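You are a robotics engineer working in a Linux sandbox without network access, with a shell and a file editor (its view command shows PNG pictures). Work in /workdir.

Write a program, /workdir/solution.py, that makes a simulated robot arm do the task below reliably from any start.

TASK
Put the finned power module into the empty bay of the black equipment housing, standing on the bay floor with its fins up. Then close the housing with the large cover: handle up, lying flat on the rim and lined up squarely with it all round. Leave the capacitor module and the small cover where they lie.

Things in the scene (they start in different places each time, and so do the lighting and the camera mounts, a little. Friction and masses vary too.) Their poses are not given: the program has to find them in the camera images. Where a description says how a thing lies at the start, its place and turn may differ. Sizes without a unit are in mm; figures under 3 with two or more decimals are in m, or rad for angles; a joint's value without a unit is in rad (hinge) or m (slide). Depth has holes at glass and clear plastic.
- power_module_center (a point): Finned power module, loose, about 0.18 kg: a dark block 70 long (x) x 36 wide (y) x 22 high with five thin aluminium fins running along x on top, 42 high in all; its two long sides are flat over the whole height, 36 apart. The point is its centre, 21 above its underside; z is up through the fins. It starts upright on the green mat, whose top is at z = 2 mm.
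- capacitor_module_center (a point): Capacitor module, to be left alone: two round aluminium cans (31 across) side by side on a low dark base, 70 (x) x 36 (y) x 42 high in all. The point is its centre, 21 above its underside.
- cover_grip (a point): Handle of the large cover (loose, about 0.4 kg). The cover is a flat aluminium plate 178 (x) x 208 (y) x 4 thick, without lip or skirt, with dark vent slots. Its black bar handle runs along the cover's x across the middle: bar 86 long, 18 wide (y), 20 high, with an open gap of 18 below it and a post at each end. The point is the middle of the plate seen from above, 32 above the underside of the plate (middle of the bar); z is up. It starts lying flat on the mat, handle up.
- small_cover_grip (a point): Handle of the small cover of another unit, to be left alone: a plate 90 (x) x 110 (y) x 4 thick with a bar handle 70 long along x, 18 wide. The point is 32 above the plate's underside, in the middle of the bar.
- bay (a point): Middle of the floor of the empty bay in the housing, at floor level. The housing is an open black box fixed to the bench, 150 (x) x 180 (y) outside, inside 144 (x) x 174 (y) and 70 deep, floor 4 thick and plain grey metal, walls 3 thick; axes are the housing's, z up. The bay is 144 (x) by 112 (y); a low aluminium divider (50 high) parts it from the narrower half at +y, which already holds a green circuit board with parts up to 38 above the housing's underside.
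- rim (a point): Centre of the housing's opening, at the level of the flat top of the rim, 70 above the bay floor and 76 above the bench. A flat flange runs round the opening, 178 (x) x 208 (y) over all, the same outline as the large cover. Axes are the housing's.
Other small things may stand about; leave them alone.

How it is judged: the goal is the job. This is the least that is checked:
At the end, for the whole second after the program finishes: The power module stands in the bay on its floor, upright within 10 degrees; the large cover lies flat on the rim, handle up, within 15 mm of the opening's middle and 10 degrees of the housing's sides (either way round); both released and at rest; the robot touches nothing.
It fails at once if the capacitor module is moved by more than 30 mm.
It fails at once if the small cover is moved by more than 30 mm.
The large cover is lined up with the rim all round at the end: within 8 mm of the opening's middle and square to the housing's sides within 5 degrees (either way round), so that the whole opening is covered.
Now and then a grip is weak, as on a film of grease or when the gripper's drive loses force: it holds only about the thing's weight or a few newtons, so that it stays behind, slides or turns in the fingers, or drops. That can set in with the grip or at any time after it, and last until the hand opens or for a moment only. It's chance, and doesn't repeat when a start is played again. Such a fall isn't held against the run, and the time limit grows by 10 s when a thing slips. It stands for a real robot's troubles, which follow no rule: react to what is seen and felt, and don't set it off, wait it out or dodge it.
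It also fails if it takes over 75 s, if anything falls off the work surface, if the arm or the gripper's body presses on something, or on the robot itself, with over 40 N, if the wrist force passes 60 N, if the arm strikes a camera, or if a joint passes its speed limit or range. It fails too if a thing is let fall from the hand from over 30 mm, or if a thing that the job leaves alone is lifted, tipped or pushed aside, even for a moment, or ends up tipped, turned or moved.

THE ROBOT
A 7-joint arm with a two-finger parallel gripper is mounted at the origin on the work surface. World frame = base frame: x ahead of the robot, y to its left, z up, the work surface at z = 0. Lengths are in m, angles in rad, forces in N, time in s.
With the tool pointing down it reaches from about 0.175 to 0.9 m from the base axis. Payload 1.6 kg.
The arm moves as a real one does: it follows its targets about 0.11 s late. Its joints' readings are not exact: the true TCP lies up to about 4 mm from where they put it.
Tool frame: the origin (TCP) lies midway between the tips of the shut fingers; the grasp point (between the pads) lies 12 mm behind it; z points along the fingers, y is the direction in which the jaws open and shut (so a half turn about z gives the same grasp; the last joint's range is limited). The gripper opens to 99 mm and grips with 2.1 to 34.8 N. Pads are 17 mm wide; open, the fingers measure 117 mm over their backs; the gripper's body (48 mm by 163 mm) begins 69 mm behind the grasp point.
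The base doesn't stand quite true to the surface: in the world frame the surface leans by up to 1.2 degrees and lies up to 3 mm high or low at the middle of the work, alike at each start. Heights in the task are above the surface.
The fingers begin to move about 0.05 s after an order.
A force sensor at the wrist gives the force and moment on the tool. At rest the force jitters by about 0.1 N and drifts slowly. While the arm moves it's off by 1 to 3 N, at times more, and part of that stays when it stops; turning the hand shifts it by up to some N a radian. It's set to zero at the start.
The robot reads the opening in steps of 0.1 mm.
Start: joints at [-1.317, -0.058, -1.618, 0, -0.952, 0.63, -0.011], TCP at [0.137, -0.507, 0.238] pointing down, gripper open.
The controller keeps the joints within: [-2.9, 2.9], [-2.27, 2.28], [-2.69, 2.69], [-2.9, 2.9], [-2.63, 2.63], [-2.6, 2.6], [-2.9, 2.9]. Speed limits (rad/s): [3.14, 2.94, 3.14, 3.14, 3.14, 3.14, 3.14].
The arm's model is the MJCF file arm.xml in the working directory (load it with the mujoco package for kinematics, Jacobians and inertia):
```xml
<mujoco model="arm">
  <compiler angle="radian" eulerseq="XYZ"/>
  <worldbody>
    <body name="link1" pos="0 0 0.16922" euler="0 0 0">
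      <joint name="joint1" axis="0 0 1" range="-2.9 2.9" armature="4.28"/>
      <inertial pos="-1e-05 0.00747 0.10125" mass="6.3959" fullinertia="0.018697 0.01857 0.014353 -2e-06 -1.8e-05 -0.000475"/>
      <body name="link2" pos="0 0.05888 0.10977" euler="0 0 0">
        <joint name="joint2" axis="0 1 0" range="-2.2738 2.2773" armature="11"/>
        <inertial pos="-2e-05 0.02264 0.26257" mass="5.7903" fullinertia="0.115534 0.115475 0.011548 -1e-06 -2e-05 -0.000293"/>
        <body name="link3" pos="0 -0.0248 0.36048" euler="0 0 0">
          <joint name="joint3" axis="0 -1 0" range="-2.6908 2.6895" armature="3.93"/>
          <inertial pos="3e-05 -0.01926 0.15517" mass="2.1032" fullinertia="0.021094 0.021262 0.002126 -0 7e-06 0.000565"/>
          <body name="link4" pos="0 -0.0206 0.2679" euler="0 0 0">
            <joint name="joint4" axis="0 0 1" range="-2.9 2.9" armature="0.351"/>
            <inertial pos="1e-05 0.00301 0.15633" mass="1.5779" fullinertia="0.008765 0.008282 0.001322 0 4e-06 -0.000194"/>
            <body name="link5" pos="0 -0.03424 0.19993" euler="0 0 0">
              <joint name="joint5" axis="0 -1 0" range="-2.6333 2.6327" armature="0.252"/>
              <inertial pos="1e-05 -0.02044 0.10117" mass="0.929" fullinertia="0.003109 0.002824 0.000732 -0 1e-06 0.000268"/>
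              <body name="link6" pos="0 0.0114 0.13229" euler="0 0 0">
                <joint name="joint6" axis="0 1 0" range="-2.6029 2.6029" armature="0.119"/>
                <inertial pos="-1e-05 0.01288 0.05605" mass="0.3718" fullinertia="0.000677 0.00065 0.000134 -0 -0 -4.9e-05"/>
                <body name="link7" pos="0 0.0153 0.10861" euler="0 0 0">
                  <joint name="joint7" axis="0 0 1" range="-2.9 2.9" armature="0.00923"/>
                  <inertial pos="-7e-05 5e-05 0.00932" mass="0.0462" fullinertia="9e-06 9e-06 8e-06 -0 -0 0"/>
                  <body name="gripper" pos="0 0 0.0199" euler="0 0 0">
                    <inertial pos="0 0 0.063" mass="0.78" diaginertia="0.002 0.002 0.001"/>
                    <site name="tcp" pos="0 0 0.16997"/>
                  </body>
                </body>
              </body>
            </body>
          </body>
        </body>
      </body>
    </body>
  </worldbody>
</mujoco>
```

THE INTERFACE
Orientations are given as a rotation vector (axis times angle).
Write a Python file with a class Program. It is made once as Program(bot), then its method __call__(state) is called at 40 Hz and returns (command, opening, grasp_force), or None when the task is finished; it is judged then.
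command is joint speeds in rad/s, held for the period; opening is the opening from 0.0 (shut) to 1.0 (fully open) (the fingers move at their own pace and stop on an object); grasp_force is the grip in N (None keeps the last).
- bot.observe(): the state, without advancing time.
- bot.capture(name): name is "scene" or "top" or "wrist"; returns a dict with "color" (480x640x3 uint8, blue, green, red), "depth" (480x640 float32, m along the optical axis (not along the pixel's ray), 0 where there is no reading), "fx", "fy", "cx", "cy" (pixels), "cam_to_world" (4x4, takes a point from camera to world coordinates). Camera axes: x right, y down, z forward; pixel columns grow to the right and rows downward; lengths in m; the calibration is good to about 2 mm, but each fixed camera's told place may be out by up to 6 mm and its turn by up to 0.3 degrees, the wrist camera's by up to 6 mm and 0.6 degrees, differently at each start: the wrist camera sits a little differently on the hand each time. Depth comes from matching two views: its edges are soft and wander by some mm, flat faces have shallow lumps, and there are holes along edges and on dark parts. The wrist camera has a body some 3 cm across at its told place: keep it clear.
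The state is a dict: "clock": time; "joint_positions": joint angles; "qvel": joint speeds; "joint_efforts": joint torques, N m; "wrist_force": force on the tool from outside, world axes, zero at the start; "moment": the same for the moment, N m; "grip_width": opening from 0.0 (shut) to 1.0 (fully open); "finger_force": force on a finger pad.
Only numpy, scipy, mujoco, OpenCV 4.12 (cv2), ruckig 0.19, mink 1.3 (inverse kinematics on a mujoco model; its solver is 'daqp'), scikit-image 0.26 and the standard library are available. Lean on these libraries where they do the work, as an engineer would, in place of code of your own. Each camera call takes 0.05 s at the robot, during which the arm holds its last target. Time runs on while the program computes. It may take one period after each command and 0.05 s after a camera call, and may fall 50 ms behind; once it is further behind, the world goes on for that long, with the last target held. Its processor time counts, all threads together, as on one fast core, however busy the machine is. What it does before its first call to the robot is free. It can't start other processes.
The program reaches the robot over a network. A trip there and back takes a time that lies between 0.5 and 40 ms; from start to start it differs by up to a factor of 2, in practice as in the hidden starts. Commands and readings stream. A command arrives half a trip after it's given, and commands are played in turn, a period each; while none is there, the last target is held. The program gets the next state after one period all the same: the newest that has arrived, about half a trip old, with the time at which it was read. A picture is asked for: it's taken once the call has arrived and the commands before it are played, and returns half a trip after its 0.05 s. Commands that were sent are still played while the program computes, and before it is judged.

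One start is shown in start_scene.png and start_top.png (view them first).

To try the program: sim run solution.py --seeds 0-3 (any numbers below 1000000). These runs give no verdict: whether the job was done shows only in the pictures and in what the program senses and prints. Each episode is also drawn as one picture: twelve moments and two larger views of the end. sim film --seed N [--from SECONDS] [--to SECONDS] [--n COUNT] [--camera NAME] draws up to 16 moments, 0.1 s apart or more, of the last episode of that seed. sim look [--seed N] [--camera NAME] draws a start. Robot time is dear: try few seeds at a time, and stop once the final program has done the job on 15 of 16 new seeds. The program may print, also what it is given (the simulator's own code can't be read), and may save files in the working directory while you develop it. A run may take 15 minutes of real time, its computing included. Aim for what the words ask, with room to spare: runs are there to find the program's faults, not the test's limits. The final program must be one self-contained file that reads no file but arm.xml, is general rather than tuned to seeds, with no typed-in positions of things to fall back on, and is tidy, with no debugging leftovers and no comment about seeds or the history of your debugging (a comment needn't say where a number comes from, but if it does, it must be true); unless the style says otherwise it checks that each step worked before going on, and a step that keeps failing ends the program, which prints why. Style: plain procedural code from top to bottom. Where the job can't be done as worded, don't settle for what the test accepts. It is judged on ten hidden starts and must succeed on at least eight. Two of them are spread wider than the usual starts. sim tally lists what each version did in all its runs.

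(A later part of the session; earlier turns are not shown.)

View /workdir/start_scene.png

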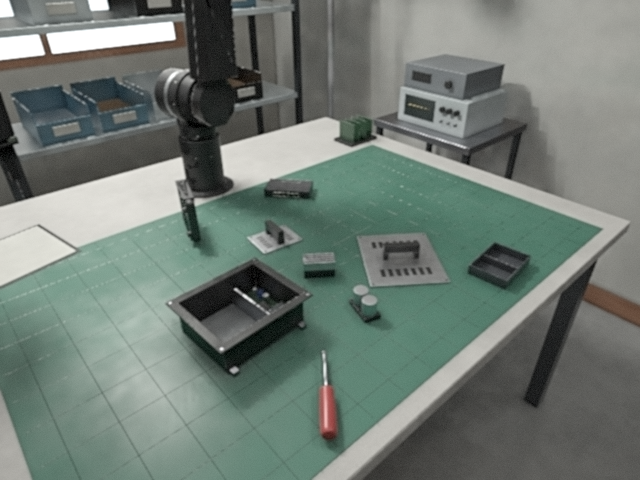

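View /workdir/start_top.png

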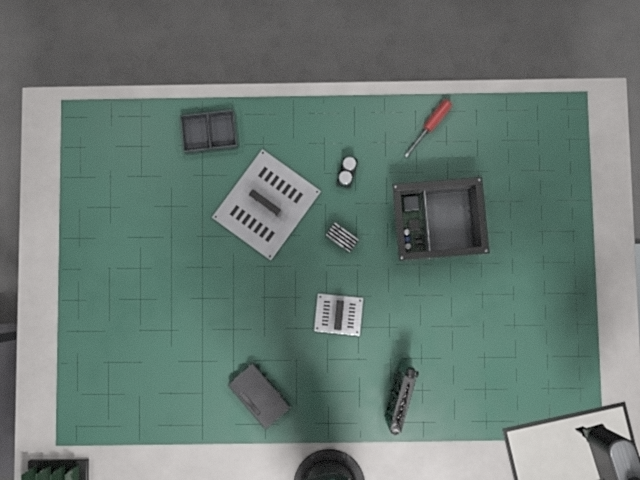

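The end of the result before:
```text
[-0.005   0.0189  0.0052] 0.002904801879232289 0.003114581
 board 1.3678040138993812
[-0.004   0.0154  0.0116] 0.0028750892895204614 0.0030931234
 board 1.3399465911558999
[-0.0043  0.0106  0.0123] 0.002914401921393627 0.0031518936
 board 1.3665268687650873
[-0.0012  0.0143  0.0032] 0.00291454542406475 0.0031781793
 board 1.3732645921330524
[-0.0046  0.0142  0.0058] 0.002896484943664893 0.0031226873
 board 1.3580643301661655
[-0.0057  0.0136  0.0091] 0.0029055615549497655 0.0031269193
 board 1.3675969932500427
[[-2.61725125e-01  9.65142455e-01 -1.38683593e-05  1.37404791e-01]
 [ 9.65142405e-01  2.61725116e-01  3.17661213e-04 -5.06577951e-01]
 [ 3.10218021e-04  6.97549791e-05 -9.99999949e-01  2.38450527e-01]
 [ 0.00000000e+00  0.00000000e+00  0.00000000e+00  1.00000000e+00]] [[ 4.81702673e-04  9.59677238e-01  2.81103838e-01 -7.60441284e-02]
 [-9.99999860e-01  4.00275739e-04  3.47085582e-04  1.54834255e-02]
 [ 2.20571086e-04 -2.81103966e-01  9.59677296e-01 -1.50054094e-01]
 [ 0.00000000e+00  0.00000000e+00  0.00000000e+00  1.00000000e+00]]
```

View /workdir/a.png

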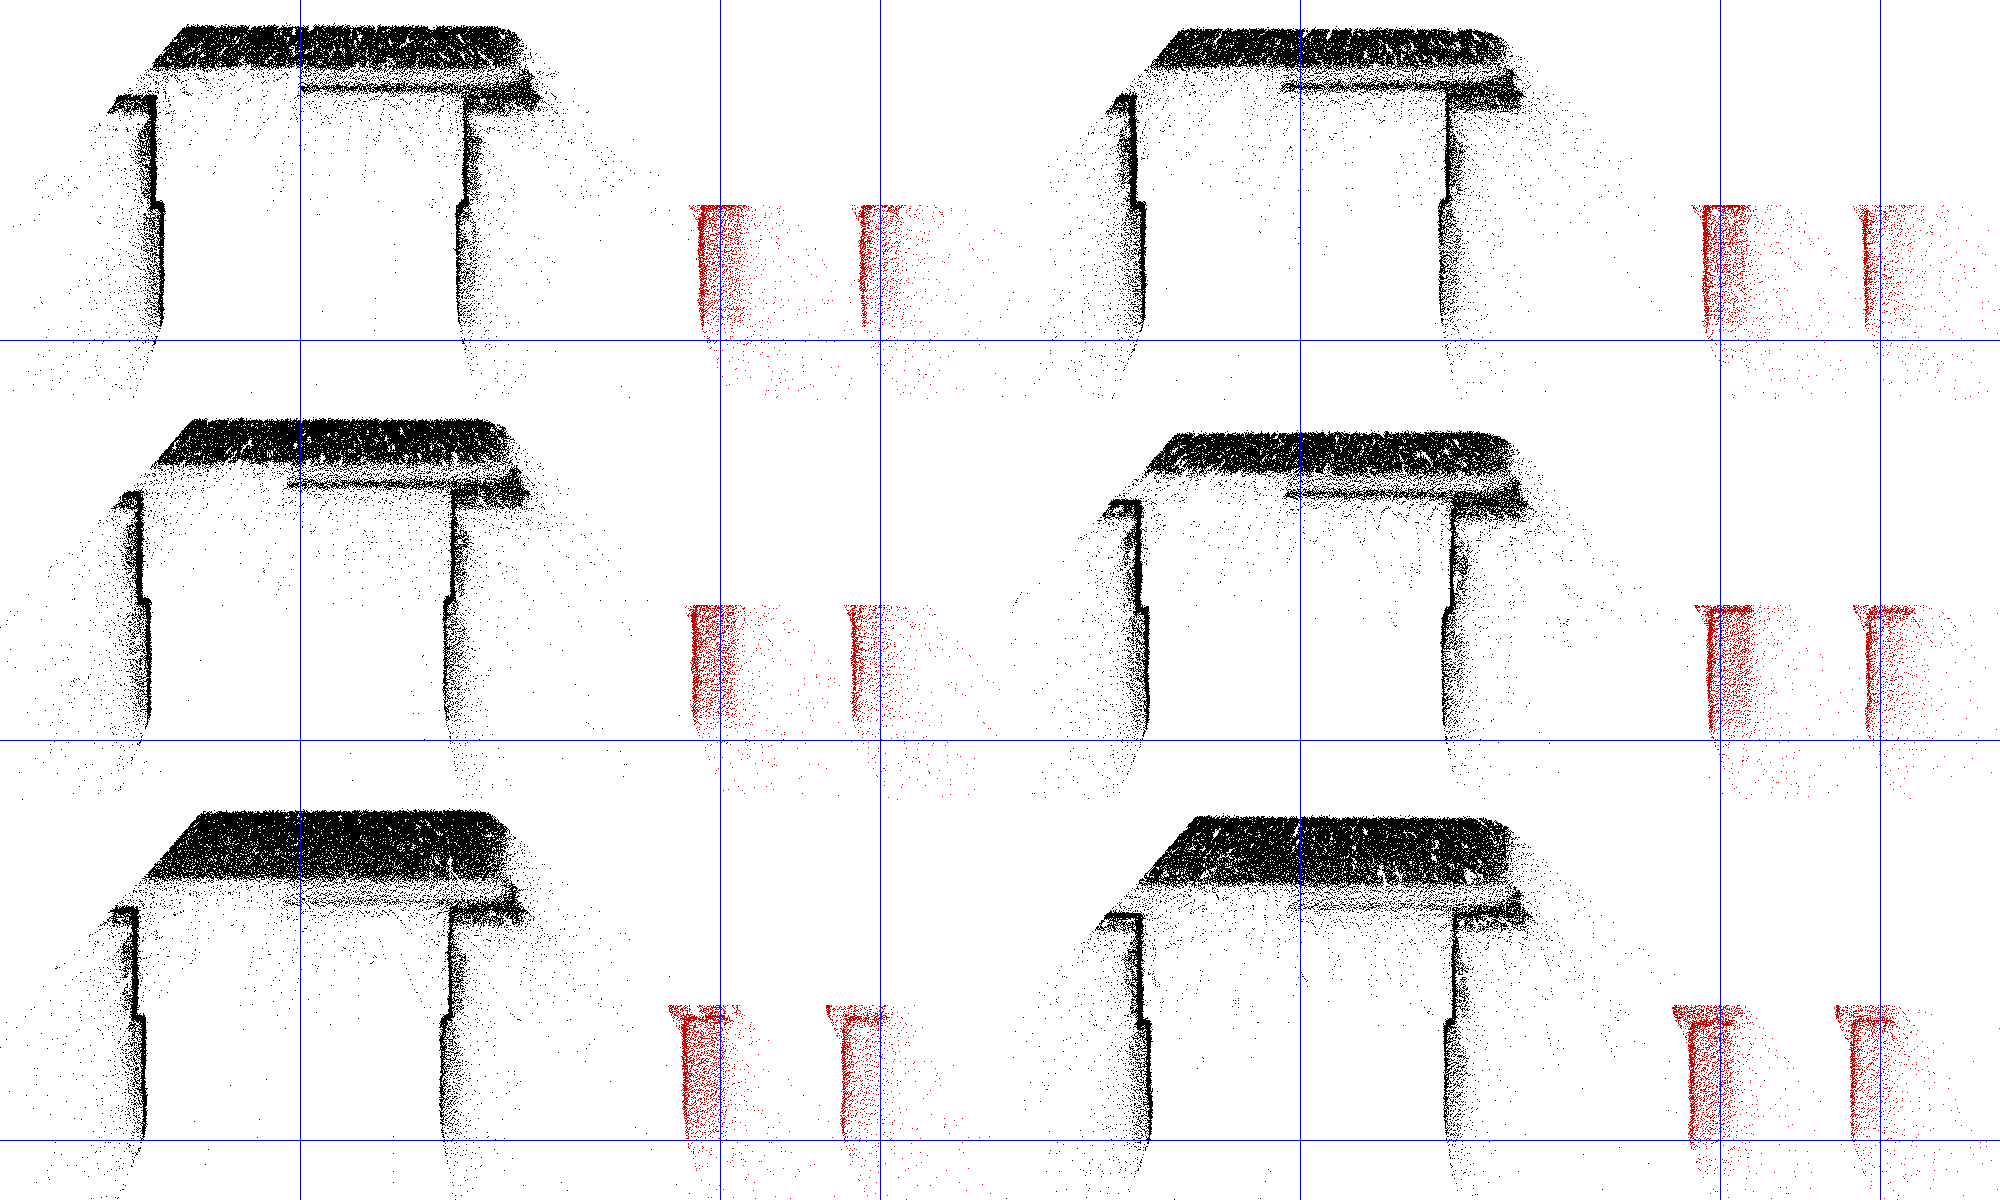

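```bash
cd /workdir; cat > base.py <<'E'
import os
from types import SimpleNamespace

import cv2
import mink
import mujoco
import numpy as np
import ruckig
from scipy.spatial.transform import Rotation

DT = 0.025
DOWN = np.diag([-1.0, 1.0, -1.0])
def frame(position, rotation=np.eye(3)):
    T = np.eye(4)
    T[:3, :3], T[:3, 3] = rotation, position
    return T
def turn(axis, angle):
    return Rotation.from_euler(axis, angle).as_matrix()
def apply(T, points):
    return points @ T[:3, :3].T + T[:3, 3]
def wrap(angle, period=2*np.pi):
    return (angle + period / 2) % period - period / 2
def cloud(shot, T):
    v, u = np.nonzero(shot["depth"] > 0)
    z = shot["depth"][v, u]
    p = np.c_[(u - shot["cx"]) / shot["fx"] * z, (v - shot["cy"]) / shot["fy"] * z, z]
    return apply(T, p), shot["color"][v, u].astype(np.float32)
def fit_plane(points, bands):
    A = np.c_[points[:, :2], np.ones(len(points))]
    keep = np.ones(len(points), bool)
    for band in bands:
        c = np.linalg.lstsq(A[keep], points[keep, 2], rcond=None)[0]
        keep = np.abs(A @ c - points[:, 2]) < band
    n = np.array([-c[0], -c[1], 1.0])
    return frame([0, 0, c[2]], Rotation.align_vectors([n], [[0, 0, 1]])[0].as_matrix())
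def is_green(c):
    return (c[...,1] > 1.15*c[...,2]) 
def raster(points, values, corner, cell, shape):
    ij = np.floor((points[:, :2] - corner) / cell + 0.5).astype(int)
    ok = np.all((ij >= 0) & (ij < shape), axis=1)
    index = ij[ok, 0] * shape[1] + ij[ok, 1]
    count = np.bincount(index, minlength=shape[0] * shape[1]).reshape(shape).astype(np.float32)
    total = np.bincount(index, values[ok], shape[0] * shape[1]).reshape(shape).astype(np.float32)
    wide = cv2.blur(total, (5, 5)) / np.maximum(cv2.blur(count, (5, 5)), 1e-3)
    return np.where(count > 0, total / np.maximum(count, 1), wide)
def box(x, y, size):
    return (np.abs(x) < size[0] / 2) & (np.abs(y) < size[1] / 2)
def match(image, cell, radius, pattern, yaws):
    n = int(radius / cell)
    gx, gy = np.mgrid[-n:n + 1, -n:n + 1] * cell
    best, best_yaw = np.full(image.shape, -np.inf, np.float32), np.zeros(image.shape)
    for yaw in yaws:
        c, s = np.cos(yaw), np.sin(yaw)
        inside, outside = pattern(c * gx + s * gy, c * gy - s * gx)
        kernel = inside / inside.sum() - outside / outside.sum()
        score = cv2.filter2D(image, -1, kernel.astype(np.float32), borderType=cv2.BORDER_CONSTANT)
        best_yaw[score > best] = yaw
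        best = np.maximum(best, score)
    return best, best_yaw
def peaks(score, yaws, corner, cell, count):
    score = score.copy(); found = []
    for _ in range(count):
        i, j = np.unravel_index(np.argmax(score), score.shape)
        found.append((float(score[i, j]), corner + cell * np.array([i, j]), yaws[i, j]))
        cv2.circle(score, (int(j), int(i)), int(0.03 / cell), -1.0, -1)
    return found
E
cat > t2.py <<'E'
from base import *
import pickle,glob,time
def coarse(shot,show=False):
    p,c=cloud(shot,shot['cam_to_world'])
    k=is_green(c)&(abs(p[:,2])<.05)
    B=fit_plane(p[k][::5],(.02,.01,.006,.006))
    p=apply(np.linalg.inv(B),p)
    k=(p[:,2]<.22)&(p[:,2]>-.02);p=p[k];c=c[k]
    corner=np.array([.1,-.7]);cell=.004;shape=(220,350)
    H=raster(p,p[:,2],corner,cell,shape)
    G=raster(p,(~is_green(c))*1.,corner,cell,shape)
    Y=np.radians(np.arange(0,180,5))
    rim=((H>.055)&(H<.09)).astype('f4')
    s,y=match(rim,cell,.16,lambda x,y:(box(x,y,(.178,.208))&~box(x,y,(.144,.174)),box(x,y,(.22,.25))&~box(x,y,(.19,.22))|box(x,y,(.13,.16))),Y)
    a=peaks(s,y,corner,cell,1)
    mid=((H>.022)&(H<.055)).astype('f4')
    s,y=match(mid,cell,.12,lambda x,y:(box(x,y,(.086,.018)),box(x,y,(.15,.18))&~box(x,y,(.1,.034))),Y)
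    s2,y2=match(G,cell,.16,lambda x,y:(box(x,y,(.178,.208)),box(x,y,(.21,.24))&~box(x,y,(.178,.208))),Y)
    b=peaks(s+s2,y,corner,cell,3)
    s,y=match(mid,cell,.06,lambda x,y:(box(x,y,(.07,.036)),box(x,y,(.094,.06))&~box(x,y,(.076,.042))),Y)
    m=peaks(s,y,corner,cell,6)
    out=[]
    g=cv2.cvtColor(shot['color'],cv2.COLOR_BGR2GRAY).astype('f4')
    for sc,xy,yaw in m:
        T=np.linalg.inv(shot['cam_to_world'])@B@frame([*xy,.04],turn('z',yaw))
        gx,gy=np.mgrid[-.025:.025:.001,-.016:.016:.001]
        q=apply(T,np.stack([gx,gy,0*gx],-1))
        im=cv2.remap(g,(q[...,0]/q[...,2]*shot['fx']+shot['cx']).astype('f4'),(q[...,1]/q[...,2]*shot['fy']+shot['cy']).astype('f4'),cv2.INTER_CUBIC)
        F=abs(np.fft.rfft2((im-im.mean())*np.outer(np.hanning(im.shape[0]),np.hanning(im.shape[1])),(128,128)))/im.size*8/im.mean()
        band=np.r_[F[:5],F[-4:]][:,13:18]
        out.append((band.max(),sc,xy,yaw,im))
    if show:
        print('H',a,'\nC',b,'max',H[20:,150:180].max(),np.sort(H[:50,100:160].ravel())[-10])
        for o in out:print('  M',np.round(o[0],3),round(o[1],2),o[2],round(o[3],2))
    return B,a[0][1:],b[0][1:],max(out,key=lambda o:o[0]*o[1])[2:4],np.hstack([o[4] for o in out])
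if __name__=='__main__':
  r=[]
  for f in sorted(glob.glob('data/g*.pkl')):
    D=pickle.load(open(f,'rb'));t=time.process_time();o=coarse(D['top'],True);print(time.process_time()-t);r.append(o[4])
  cv2.imwrite('a.png',cv2.resize(np.vstack(r),None,fx=3,fy=3))
E
python t2.py
```

```text
H [(0.7820855975151062, array([0.556, 0.356]), np.float64(0.2617993877991494))] 
C [(1.8636460304260254, array([ 0.556, -0.24 ]), np.float64(0.2617993877991494)), (1.20070481300354, array([ 0.528, -0.248]), np.float64(0.3490658503988659)), (1.1599969863891602, array([ 0.584, -0.232]), np.float64(0.3490658503988659))] max 0.045514658 0.1194178
  M 0.49 0.83 [0.468 0.056] 1.92
  M 0.034 0.76 [ 0.72  -0.008] 0.0
  M 0.006 0.72 [0.176 0.14 ] 2.27
  M 0.004 0.69 [0.248 0.2  ] 2.18
  M 0.03 0.66 [0.584 0.42 ] 1.57
  M 0.085 0.55 [ 0.552 -0.24 ] 0.09
1.470538999
H [(0.7738475203514099, array([ 0.588, -0.288]), np.float64(2.8797932657906435))] 
C [(1.837190866470337, array([0.548, 0.272]), np.float64(2.2689280275926285)), (1.1847997903823853, array([0.528, 0.292]), np.float64(2.2689280275926285)), (1.1813592910766602, array([0.564, 0.248]), np.float64(2.2689280275926285))] max 0.043978244 0.12012849
  M 0.395 0.89 [0.712 0.1  ] 2.27
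  M 0.008 0.74 [0.188 0.132] 2.36
  M 0.027 0.69 [ 0.604 -0.04 ] 2.53
  M 0.031 0.68 [ 0.648 -0.252] 1.31
  M 0.006 0.66 [0.252 0.192] 2.27
  M 0.15 0.56 [0.548 0.272] 2.53
1.4116959749999998
H [(0.7801609039306641, array([ 0.6  , -0.284]), np.float64(0.08726646259971647))] 
C [(1.7960374355316162, array([0.432, 0.288]), np.float64(1.8325957145940461)), (1.2313238382339478, array([0.428, 0.316]), np.float64(1.8325957145940461)), (1.0959173440933228, array([0.44, 0.26]), np.float64(1.8325957145940461))] max 0.043404352 0.119869255
  M 0.455 0.84 [ 0.54  -0.088] 0.7
  M 0.016 0.72 [ 0.728 -0.016] 0.35
  M 0.068 0.68 [ 0.652 -0.228] 1.75
  M 0.108 0.64 [0.432 0.292] 2.01
  M 0.083 0.61 [0.572 0.028] 0.0
  M 0.024 0.47 [ 0.644 -0.2  ] 1.83
1.3386326130000006
H [(0.7981283664703369, array([0.596, 0.332]), np.float64(2.8797932657906435))] 
C [(1.8631808757781982, array([ 0.516, -0.248]), np.float64(0.4363323129985824)), (1.2162485122680664, array([ 0.488, -0.256]), np.float64(0.3490658503988659)), (1.1716969013214111, array([0.604, 0.364]), np.float64(3.0543261909900767))] max 0.049614273 0.12159266
  M 0.504 0.86 [0.616 0.088] 0.61
  M 0.01 0.74 [0.74  0.008] 0.35
  M 0.046 0.7 [0.656 0.372] 1.48
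  M 0.09 0.66 [ 0.504 -0.252] 0.35
  M 0.007 0.66 [0.184 0.136] 2.18
  M 0.005 0.62 [0.252 0.176] 0.87
1.3525264049999999
H [(0.7648701667785645, array([ 0.488, -0.192]), np.float64(3.0543261909900767))] 
C [(1.827049732208252, array([0.476, 0.32 ]), np.float64(1.8325957145940461)), (1.1932740211486816, array([0.484, 0.292]), np.float64(1.8325957145940461)), (1.1759865283966064, array([0.464, 0.348]), np.float64(1.9198621771937625))] max 0.07433001 0.119635224
  M 0.499 0.9 [0.568 0.004] 0.96
  M 0.006 0.72 [0.248 0.192] 2.18
  M 0.02 0.67 [0.668 0.028] 0.35
  M 0.005 0.65 [0.184 0.132] 2.36
  M 0.079 0.61 [ 0.536 -0.128] 3.05
  M 0.101 0.6 [4.28000000e-01 1.11022302e-16] 0.0
1.4636576989999996
H [(0.7620320916175842, array([0.488, 0.292]), np.float64(2.8797932657906435))] 
C [(1.8127268552780151, array([ 0.576, -0.204]), np.float64(2.9670597283903604)), (1.2679014205932617, array([ 0.604, -0.208]), np.float64(3.0543261909900767)), (1.1740421056747437, array([ 0.548, -0.196]), np.float64(2.792526803190927))] max 0.04066187 0.117369905
  M 0.51 0.8 [ 0.452 -0.056] 2.53
  M 0.041 0.79 [0.552 0.332] 1.48
  M 0.008 0.68 [0.248 0.192] 2.27
  M 0.009 0.67 [0.18  0.132] 2.27
  M 0.02 0.62 [0.524 0.044] 0.0
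  M 0.139 0.57 [ 0.572 -0.2  ] 3.05
1.511906612999999
[ WARN:0@6.189] global loadsave.cpp:1063 imwrite_ Unsupported depth image for selected encoder is fallbacked to CV_8U.
```

```bash
cd /workdir; cat > mot.py <<'E'
def tool_frame(pose):
    return frame(pose[:3], Rotation.from_euler("ZYX", pose[3:]).as_matrix() @ DOWN)
def make_robot(bot):
    model = mujoco.MjModel.from_xml_path("arm.xml")
    r = SimpleNamespace(bot=bot, model=model, data=mujoco.MjData(model), opening=1.0, force=30.0)
    r.config = mink.Configuration(model)
    r.task = mink.FrameTask("tcp", "site", position_cost=1.0, orientation_cost=0.5)
    r.posture = mink.PostureTask(model, cost=0.003, gain=0.02)
    r.limits = [mink.ConfigurationLimit(model, min_distance_from_limits=0.05),
                mink.VelocityLimit(model, {f"joint{i}": 2.3 for i in range(1, 8)})]
    return r
def kinematics(r, q):
    r.data.qpos[:] = q
    mujoco.mj_kinematics(r.model, r.data)
    return frame(r.data.site_xpos[0], r.data.site_xmat[0].reshape(3, 3))
def step(r):
    r.task.set_target(mink.SE3.from_matrix(r.bench @ tool_frame(r.pose)))
    speeds = mink.solve_ik(r.config, [r.task, r.posture], DT, "daqp", damping=1e-6, limits=r.limits)
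    r.config.integrate_inplace(speeds, DT)
    r.state = yield speeds, r.opening, r.force
def wait(r, t):
    for _ in range(round(t/DT)): yield from step(r)
def move(r, goal, speed=0.5, accel=1.5):
    start = r.pose.copy(); delta = np.asarray(goal) - start
    length = max(np.linalg.norm(delta[:3]), 0.3 * np.linalg.norm(delta[3:]), 1e-6)
    inp = ruckig.InputParameter(1)
    inp.current_position, inp.target_position = [0.0], [length]
    inp.max_velocity, inp.max_acceleration, inp.max_jerk = [speed], [accel], [8 * accel]
    traj = ruckig.Trajectory(1)
    ruckig.Ruckig(1).calculate(inp, traj)
    for t in np.arange(DT, traj.duration + DT, DT):
        r.pose = start + delta * traj.at_time(min(t, traj.duration))[0][0] / length
        yield from step(r)
E
(cat base.py mot.py; sed -n '/^def coarse/,/^if __name__/p' t2.py | head -n -1; cat <<'E'
import pickle,glob,time
def main(r):
    top=r.bot.capture('top');D={'top':top,'w0':r.bot.capture('wrist'),'q0':r.state['joint_positions']}
    B,h,c,m,_=coarse(top);r.bench=B;D['B']=B;D['coarse']=dict(h=h,c=c,m=m)
    q=r.state['joint_positions'];r.config.update(q);r.posture.set_target(q)
    T=np.linalg.inv(B)@kinematics(r,q)
    r.pose=np.r_[T[:3,3],Rotation.from_matrix(T[:3,:3]@DOWN).as_euler('ZYX')]
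    for name,(xy,yaw),z,back in(('h',h,.25,.06),('m',m,.14,.06),('m2',m,.075,0),('c',c,.19,.06)):
        az=np.arctan2(xy[1],xy[0]);yaw=az+wrap(yaw-az,np.pi)
        g=np.r_[xy-back*np.array([np.cos(yaw),np.sin(yaw)]),z,yaw,0,0]
        if name=='c':yield from move(r,np.r_[r.pose[:2],.19,r.pose[3:]])
        yield from move(r,g)
        for i in range(8):
            yield from wait(r,.1)
            s=r.state
            if name in'hm':print(name,round(s['clock'],2),((kinematics(r,s['joint_positions'])-B@tool_frame(g))[:3,3]*1000).round(1),abs(s['qvel']).max().round(3),s['wrist_force'].round(1))
        print(r.config.q.round(2),(r.config.q-s['joint_positions']).round(4))
        D[name]=r.bot.capture('wrist');D[name+'q']=s['joint_positions']
    pickle.dump(D,open('data/w%d.pkl'%(time.time()*1000%1000000),'wb'))
class Program:
    def __init__(s,bot): s.r=make_robot(bot);s.g=None
    def __call__(s,st):
        try:
            if s.g is None:
                s.r.state=st;s.g=main(s.r);return next(s.g)
            return s.g.send(st)
        except StopIteration: return None
E
) > col.py; sim run col.py --seeds 2-4
cat > v2.py <<'E'
from base import *
import pickle,glob
for n,f in enumerate(sorted(glob.glob('data/w*.pkl'))):
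    D=pickle.load(open(f,'rb'));a=[];b=[]
    for k in('h','m','m2','c'):
        s=D[k];p,_=cloud(s,np.linalg.inv(D['B'])@s['cam_to_world']);z=np.zeros((480,640));z[s['depth']>0]=p[:,2]
        im=cv2.applyColorMap(np.clip((z+.012)/{'h':.1,'c':.03}.get(k,.06)*255,0,255).astype('u1'),cv2.COLORMAP_TURBO);im[s['depth']==0]=0
        a.append(s['color'][:400,70:570]);b.append(im[:400,70:570])
    cv2.imwrite('w%d.png'%n,np.vstack([np.hstack(a),np.hstack(b)]))
E
python v2.py
```

```text
seed 2: ran (11.2 s, 0.27 s of it while the program computed)
  peaks (forces smoothed over 0.04 s; joint_speed as a share of its limit): {'wrist_N': 1.48, 'joint_speed': 0.69}
  printed:
    h 2.84 [-1.  -0.4 -1.9] 0.04 [ 0.   1.  -0.7]
    h 2.94 [-0.9 -0.4  1.3] 0.039 [-0.1  1.3 -0. ]
    h 3.04 [-0.6 -0.4  2.4] 0.004 [0.1 1.1 0. ]
    h 3.14 [-0.4 -0.4  1.8] 0.018 [-0.1  0.9 -0. ]
    h 3.24 [-0.2 -0.3  1. ] 0.018 [ 0.   0.8 -0.1]
    h 3.34 [-0.  -0.2  0.3] 0.01 [0.2 0.9 0.2]
    h 3.44 [ 0.  -0.2  0.1] 0.004 [0.1 1.1 0.1]
    h 3.54 [ 0.1 -0.1  0.1] 0.004 [0.2 1.  0.1]
    [ 0.55  0.22 -1.31  0.01 -0.86  0.75  0.81] [ 0.0001  0.0002  0.0001  0.0001  0.      0.0002 -0.    ]
    m 4.8 [-0.1 -0.8 -0.1] 0.073 [-0.7  1.9 -0.1]
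    m 4.9 [ 0.1 -0.3 -0. ] 0.014 [-0.9  1.7 -0. ]
    m 5.0 [0.2 0.2 0.1] 0.005 [-0.9  1.7 -0.3]
    m 5.1 [0.2 0.3 0.2] 0.001 [-0.8  1.7 -0. ]
    m 5.2 [0.2 0.3 0.2] 0.002 [-0.8  1.8 -0.1]
    m 5.3 [0.3 0.3 0.2] 0.001 [-0.9  1.8 -0.1]
    m 5.4 [0.3 0.3 0.2] 0.001 [-0.9  1.7  0. ]
    m 5.5 [0.3 0.3 0.2] 0.001 [-0.9  1.7 -0. ]
    [ 0.07  0.11 -1.64  0.02 -0.85  0.55 -0.54] [-0.0005  0.0001 -0.0001 -0.0001 -0.0007 -0.0001  0.    ]
    [ 0.12  0.3  -1.55  0.02 -0.76  0.52 -0.49] [ 0.0001  0.0002  0.0001  0.0001 -0.0008 -0.0001  0.    ]
    [-0.56  0.01 -1.65  0.01 -0.91  0.58 -1.  ] [-0.0009 -0.      0.      0.0001 -0.0001  0.0001 -0.    ]
seed 3: ran (9.97 s, 0.33 s of it while the program computed)
  peaks (forces smoothed over 0.04 s; joint_speed as a share of its limit): {'wrist_N': 1.46, 'joint_speed': 0.31}
  printed:
    h 1.93 [-0.4  0.5 -1.3] 0.035 [-1.1 -0.3 -0.2]
    h 2.03 [-0.5  0.3  0.4] 0.026 [-1.6  0.  -0.1]
    h 2.13 [-0.6 -0.1  1.2] 0.004 [-1.4 -0.1 -0.2]
    h 2.23 [-0.5 -0.2  1.2] 0.006 [-1.4 -0.1 -0.3]
    h 2.33 [-0.4 -0.3  0.9] 0.011 [-1.3  0.  -0.4]
    h 2.43 [-0.2 -0.3  0.4] 0.007 [-1.3 -0.1 -0.2]
    h 2.53 [-0.2 -0.4  0.1] 0.005 [-1.4 -0.1 -0.2]
    h 2.63 [-0.2 -0.4  0. ] 0.003 [-1.3 -0.  -0.4]
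    [-0.51  0.17 -1.36  0.01 -0.88  0.74 -0.6 ] [ 0.0008  0.0002  0.0001 -0.0001 -0.0001  0.0001  0.    ]
    m 3.67 [-0.  -0.2  0.8] 0.032 [-1.7 -0.4 -0.1]
    m 3.77 [ 0.4 -0.4  0.3] 0.013 [-1.7 -0.5 -0.2]
    m 3.88 [ 0.4 -0.6  0. ] 0.002 [-1.9 -0.5 -0.3]
    m 3.98 [ 0.4 -0.6  0.1] 0.002 [-1.8 -0.5 -0.2]
    m 4.08 [ 0.5 -0.5  0.1] 0.003 [-1.9 -0.4 -0.2]
    m 4.17 [ 0.3 -0.4  0. ] 0.006 [-1.8 -0.4 -0.2]
    m 4.28 [ 0.2 -0.4  0.1] 0.004 [-1.7 -0.5 -0.2]
    m 4.38 [ 0.2 -0.3  0.1] 0.002 [-1.8 -0.5 -0.1]
    [-0.27 -0.04 -1.77  0.01 -0.9   0.51 -0.97] [ 0.0005 -0.0002 -0.0003  0.0001 -0.0002  0.0001  0.    ]
    [-0.18  0.12 -1.75  0.01 -0.82  0.47 -0.88] [ 0.      0.0002  0.0001 -0.0001 -0.0009 -0.0001  0.    ]
    [ 0.45 -0.1  -1.72  0.01 -0.95  0.57 -1.38] [ 0.0009  0.0001  0.      0.0003 -0.0002  0.      0.    ]
seed 4: ran (10.6 s, 0.22 s of it while the program computed)
  peaks (forces smoothed over 0.04 s; joint_speed as a share of its limit): {'wrist_N': 1.43, 'joint_speed': 0.52}
  printed:
    h 2.64 [-0.9 -0.7 -1.3] 0.043 [ 2.2 -1.   0. ]
    h 2.74 [-0.7 -0.6  1.2] 0.033 [ 2.  -0.8  0.2]
    h 2.84 [-0.5 -0.5  1.8] 0.005 [ 2.3 -0.8 -0.1]
    h 2.94 [-0.3 -0.5  1.4] 0.016 [ 2.4 -0.5  0. ]
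    h 3.04 [-0.1 -0.3  0.8] 0.016 [ 2.2 -1.  -0.2]
    h 3.14 [ 0.  -0.3  0.3] 0.008 [ 2.2 -0.9  0.1]
    h 3.24 [ 0.1 -0.2  0.1] 0.003 [ 2.3 -0.9 -0.1]
    h 3.34 [ 0.2 -0.2  0.1] 0.003 [ 2.4 -1.   0.2]
    [ 0.59 -0.06 -1.58  0.01 -0.97  0.66  0.85] [ 0.0003  0.0002  0.0001  0.0002  0.      0.0002 -0.    ]
    m 4.67 [-0.4 -0.   0. ] 0.018 [ 1.6 -0.8 -0.1]
    m 4.78 [-0.2  0.3 -0. ] 0.011 [ 1.6 -1.   0. ]
    m 4.88 [0.  0.6 0.1] 0.003 [ 1.6 -0.8  0.2]
    m 4.97 [0.1 0.6 0.1] 0.001 [ 1.5 -0.9 -0.1]
    m 5.08 [0.1 0.5 0.1] 0.002 [ 1.5 -0.8 -0. ]
    m 5.17 [0.1 0.5 0. ] 0.001 [ 1.5 -0.8  0. ]
    m 5.28 [0.1 0.4 0. ] 0.001 [ 1.5 -0.8 -0. ]
    m 5.38 [0.1 0.3 0. ] 0.004 [ 1.4 -0.7  0. ]
    [-0.09 -0.32 -2.01  0.01 -1.01  0.45  0.52] [-0.0009  0.     -0.     -0.     -0.0002  0.      0.    ]
    [-0.15 -0.11 -1.98  0.01 -0.89  0.4   0.46] [ 0.      0.0002 -0.0001  0.0003 -0.0002 -0.      0.    ]
    [-0.38  0.05 -1.6   0.01 -0.9   0.6  -0.21] [-0.0002  0.0002  0.0002  0.0001 -0.0005 -0.0005  0.    ]
seed 2 drawn, picture: /workdir/pics/film_9_2.png
seed 3 drawn, picture: /workdir/pics/film_9_3.png
seed 4 drawn, picture: /workdir/pics/film_9_4.png
3 run
```

View /workdir/w0.png

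View /workdir/w2.png

View /workdir/pics/film_9_4.png

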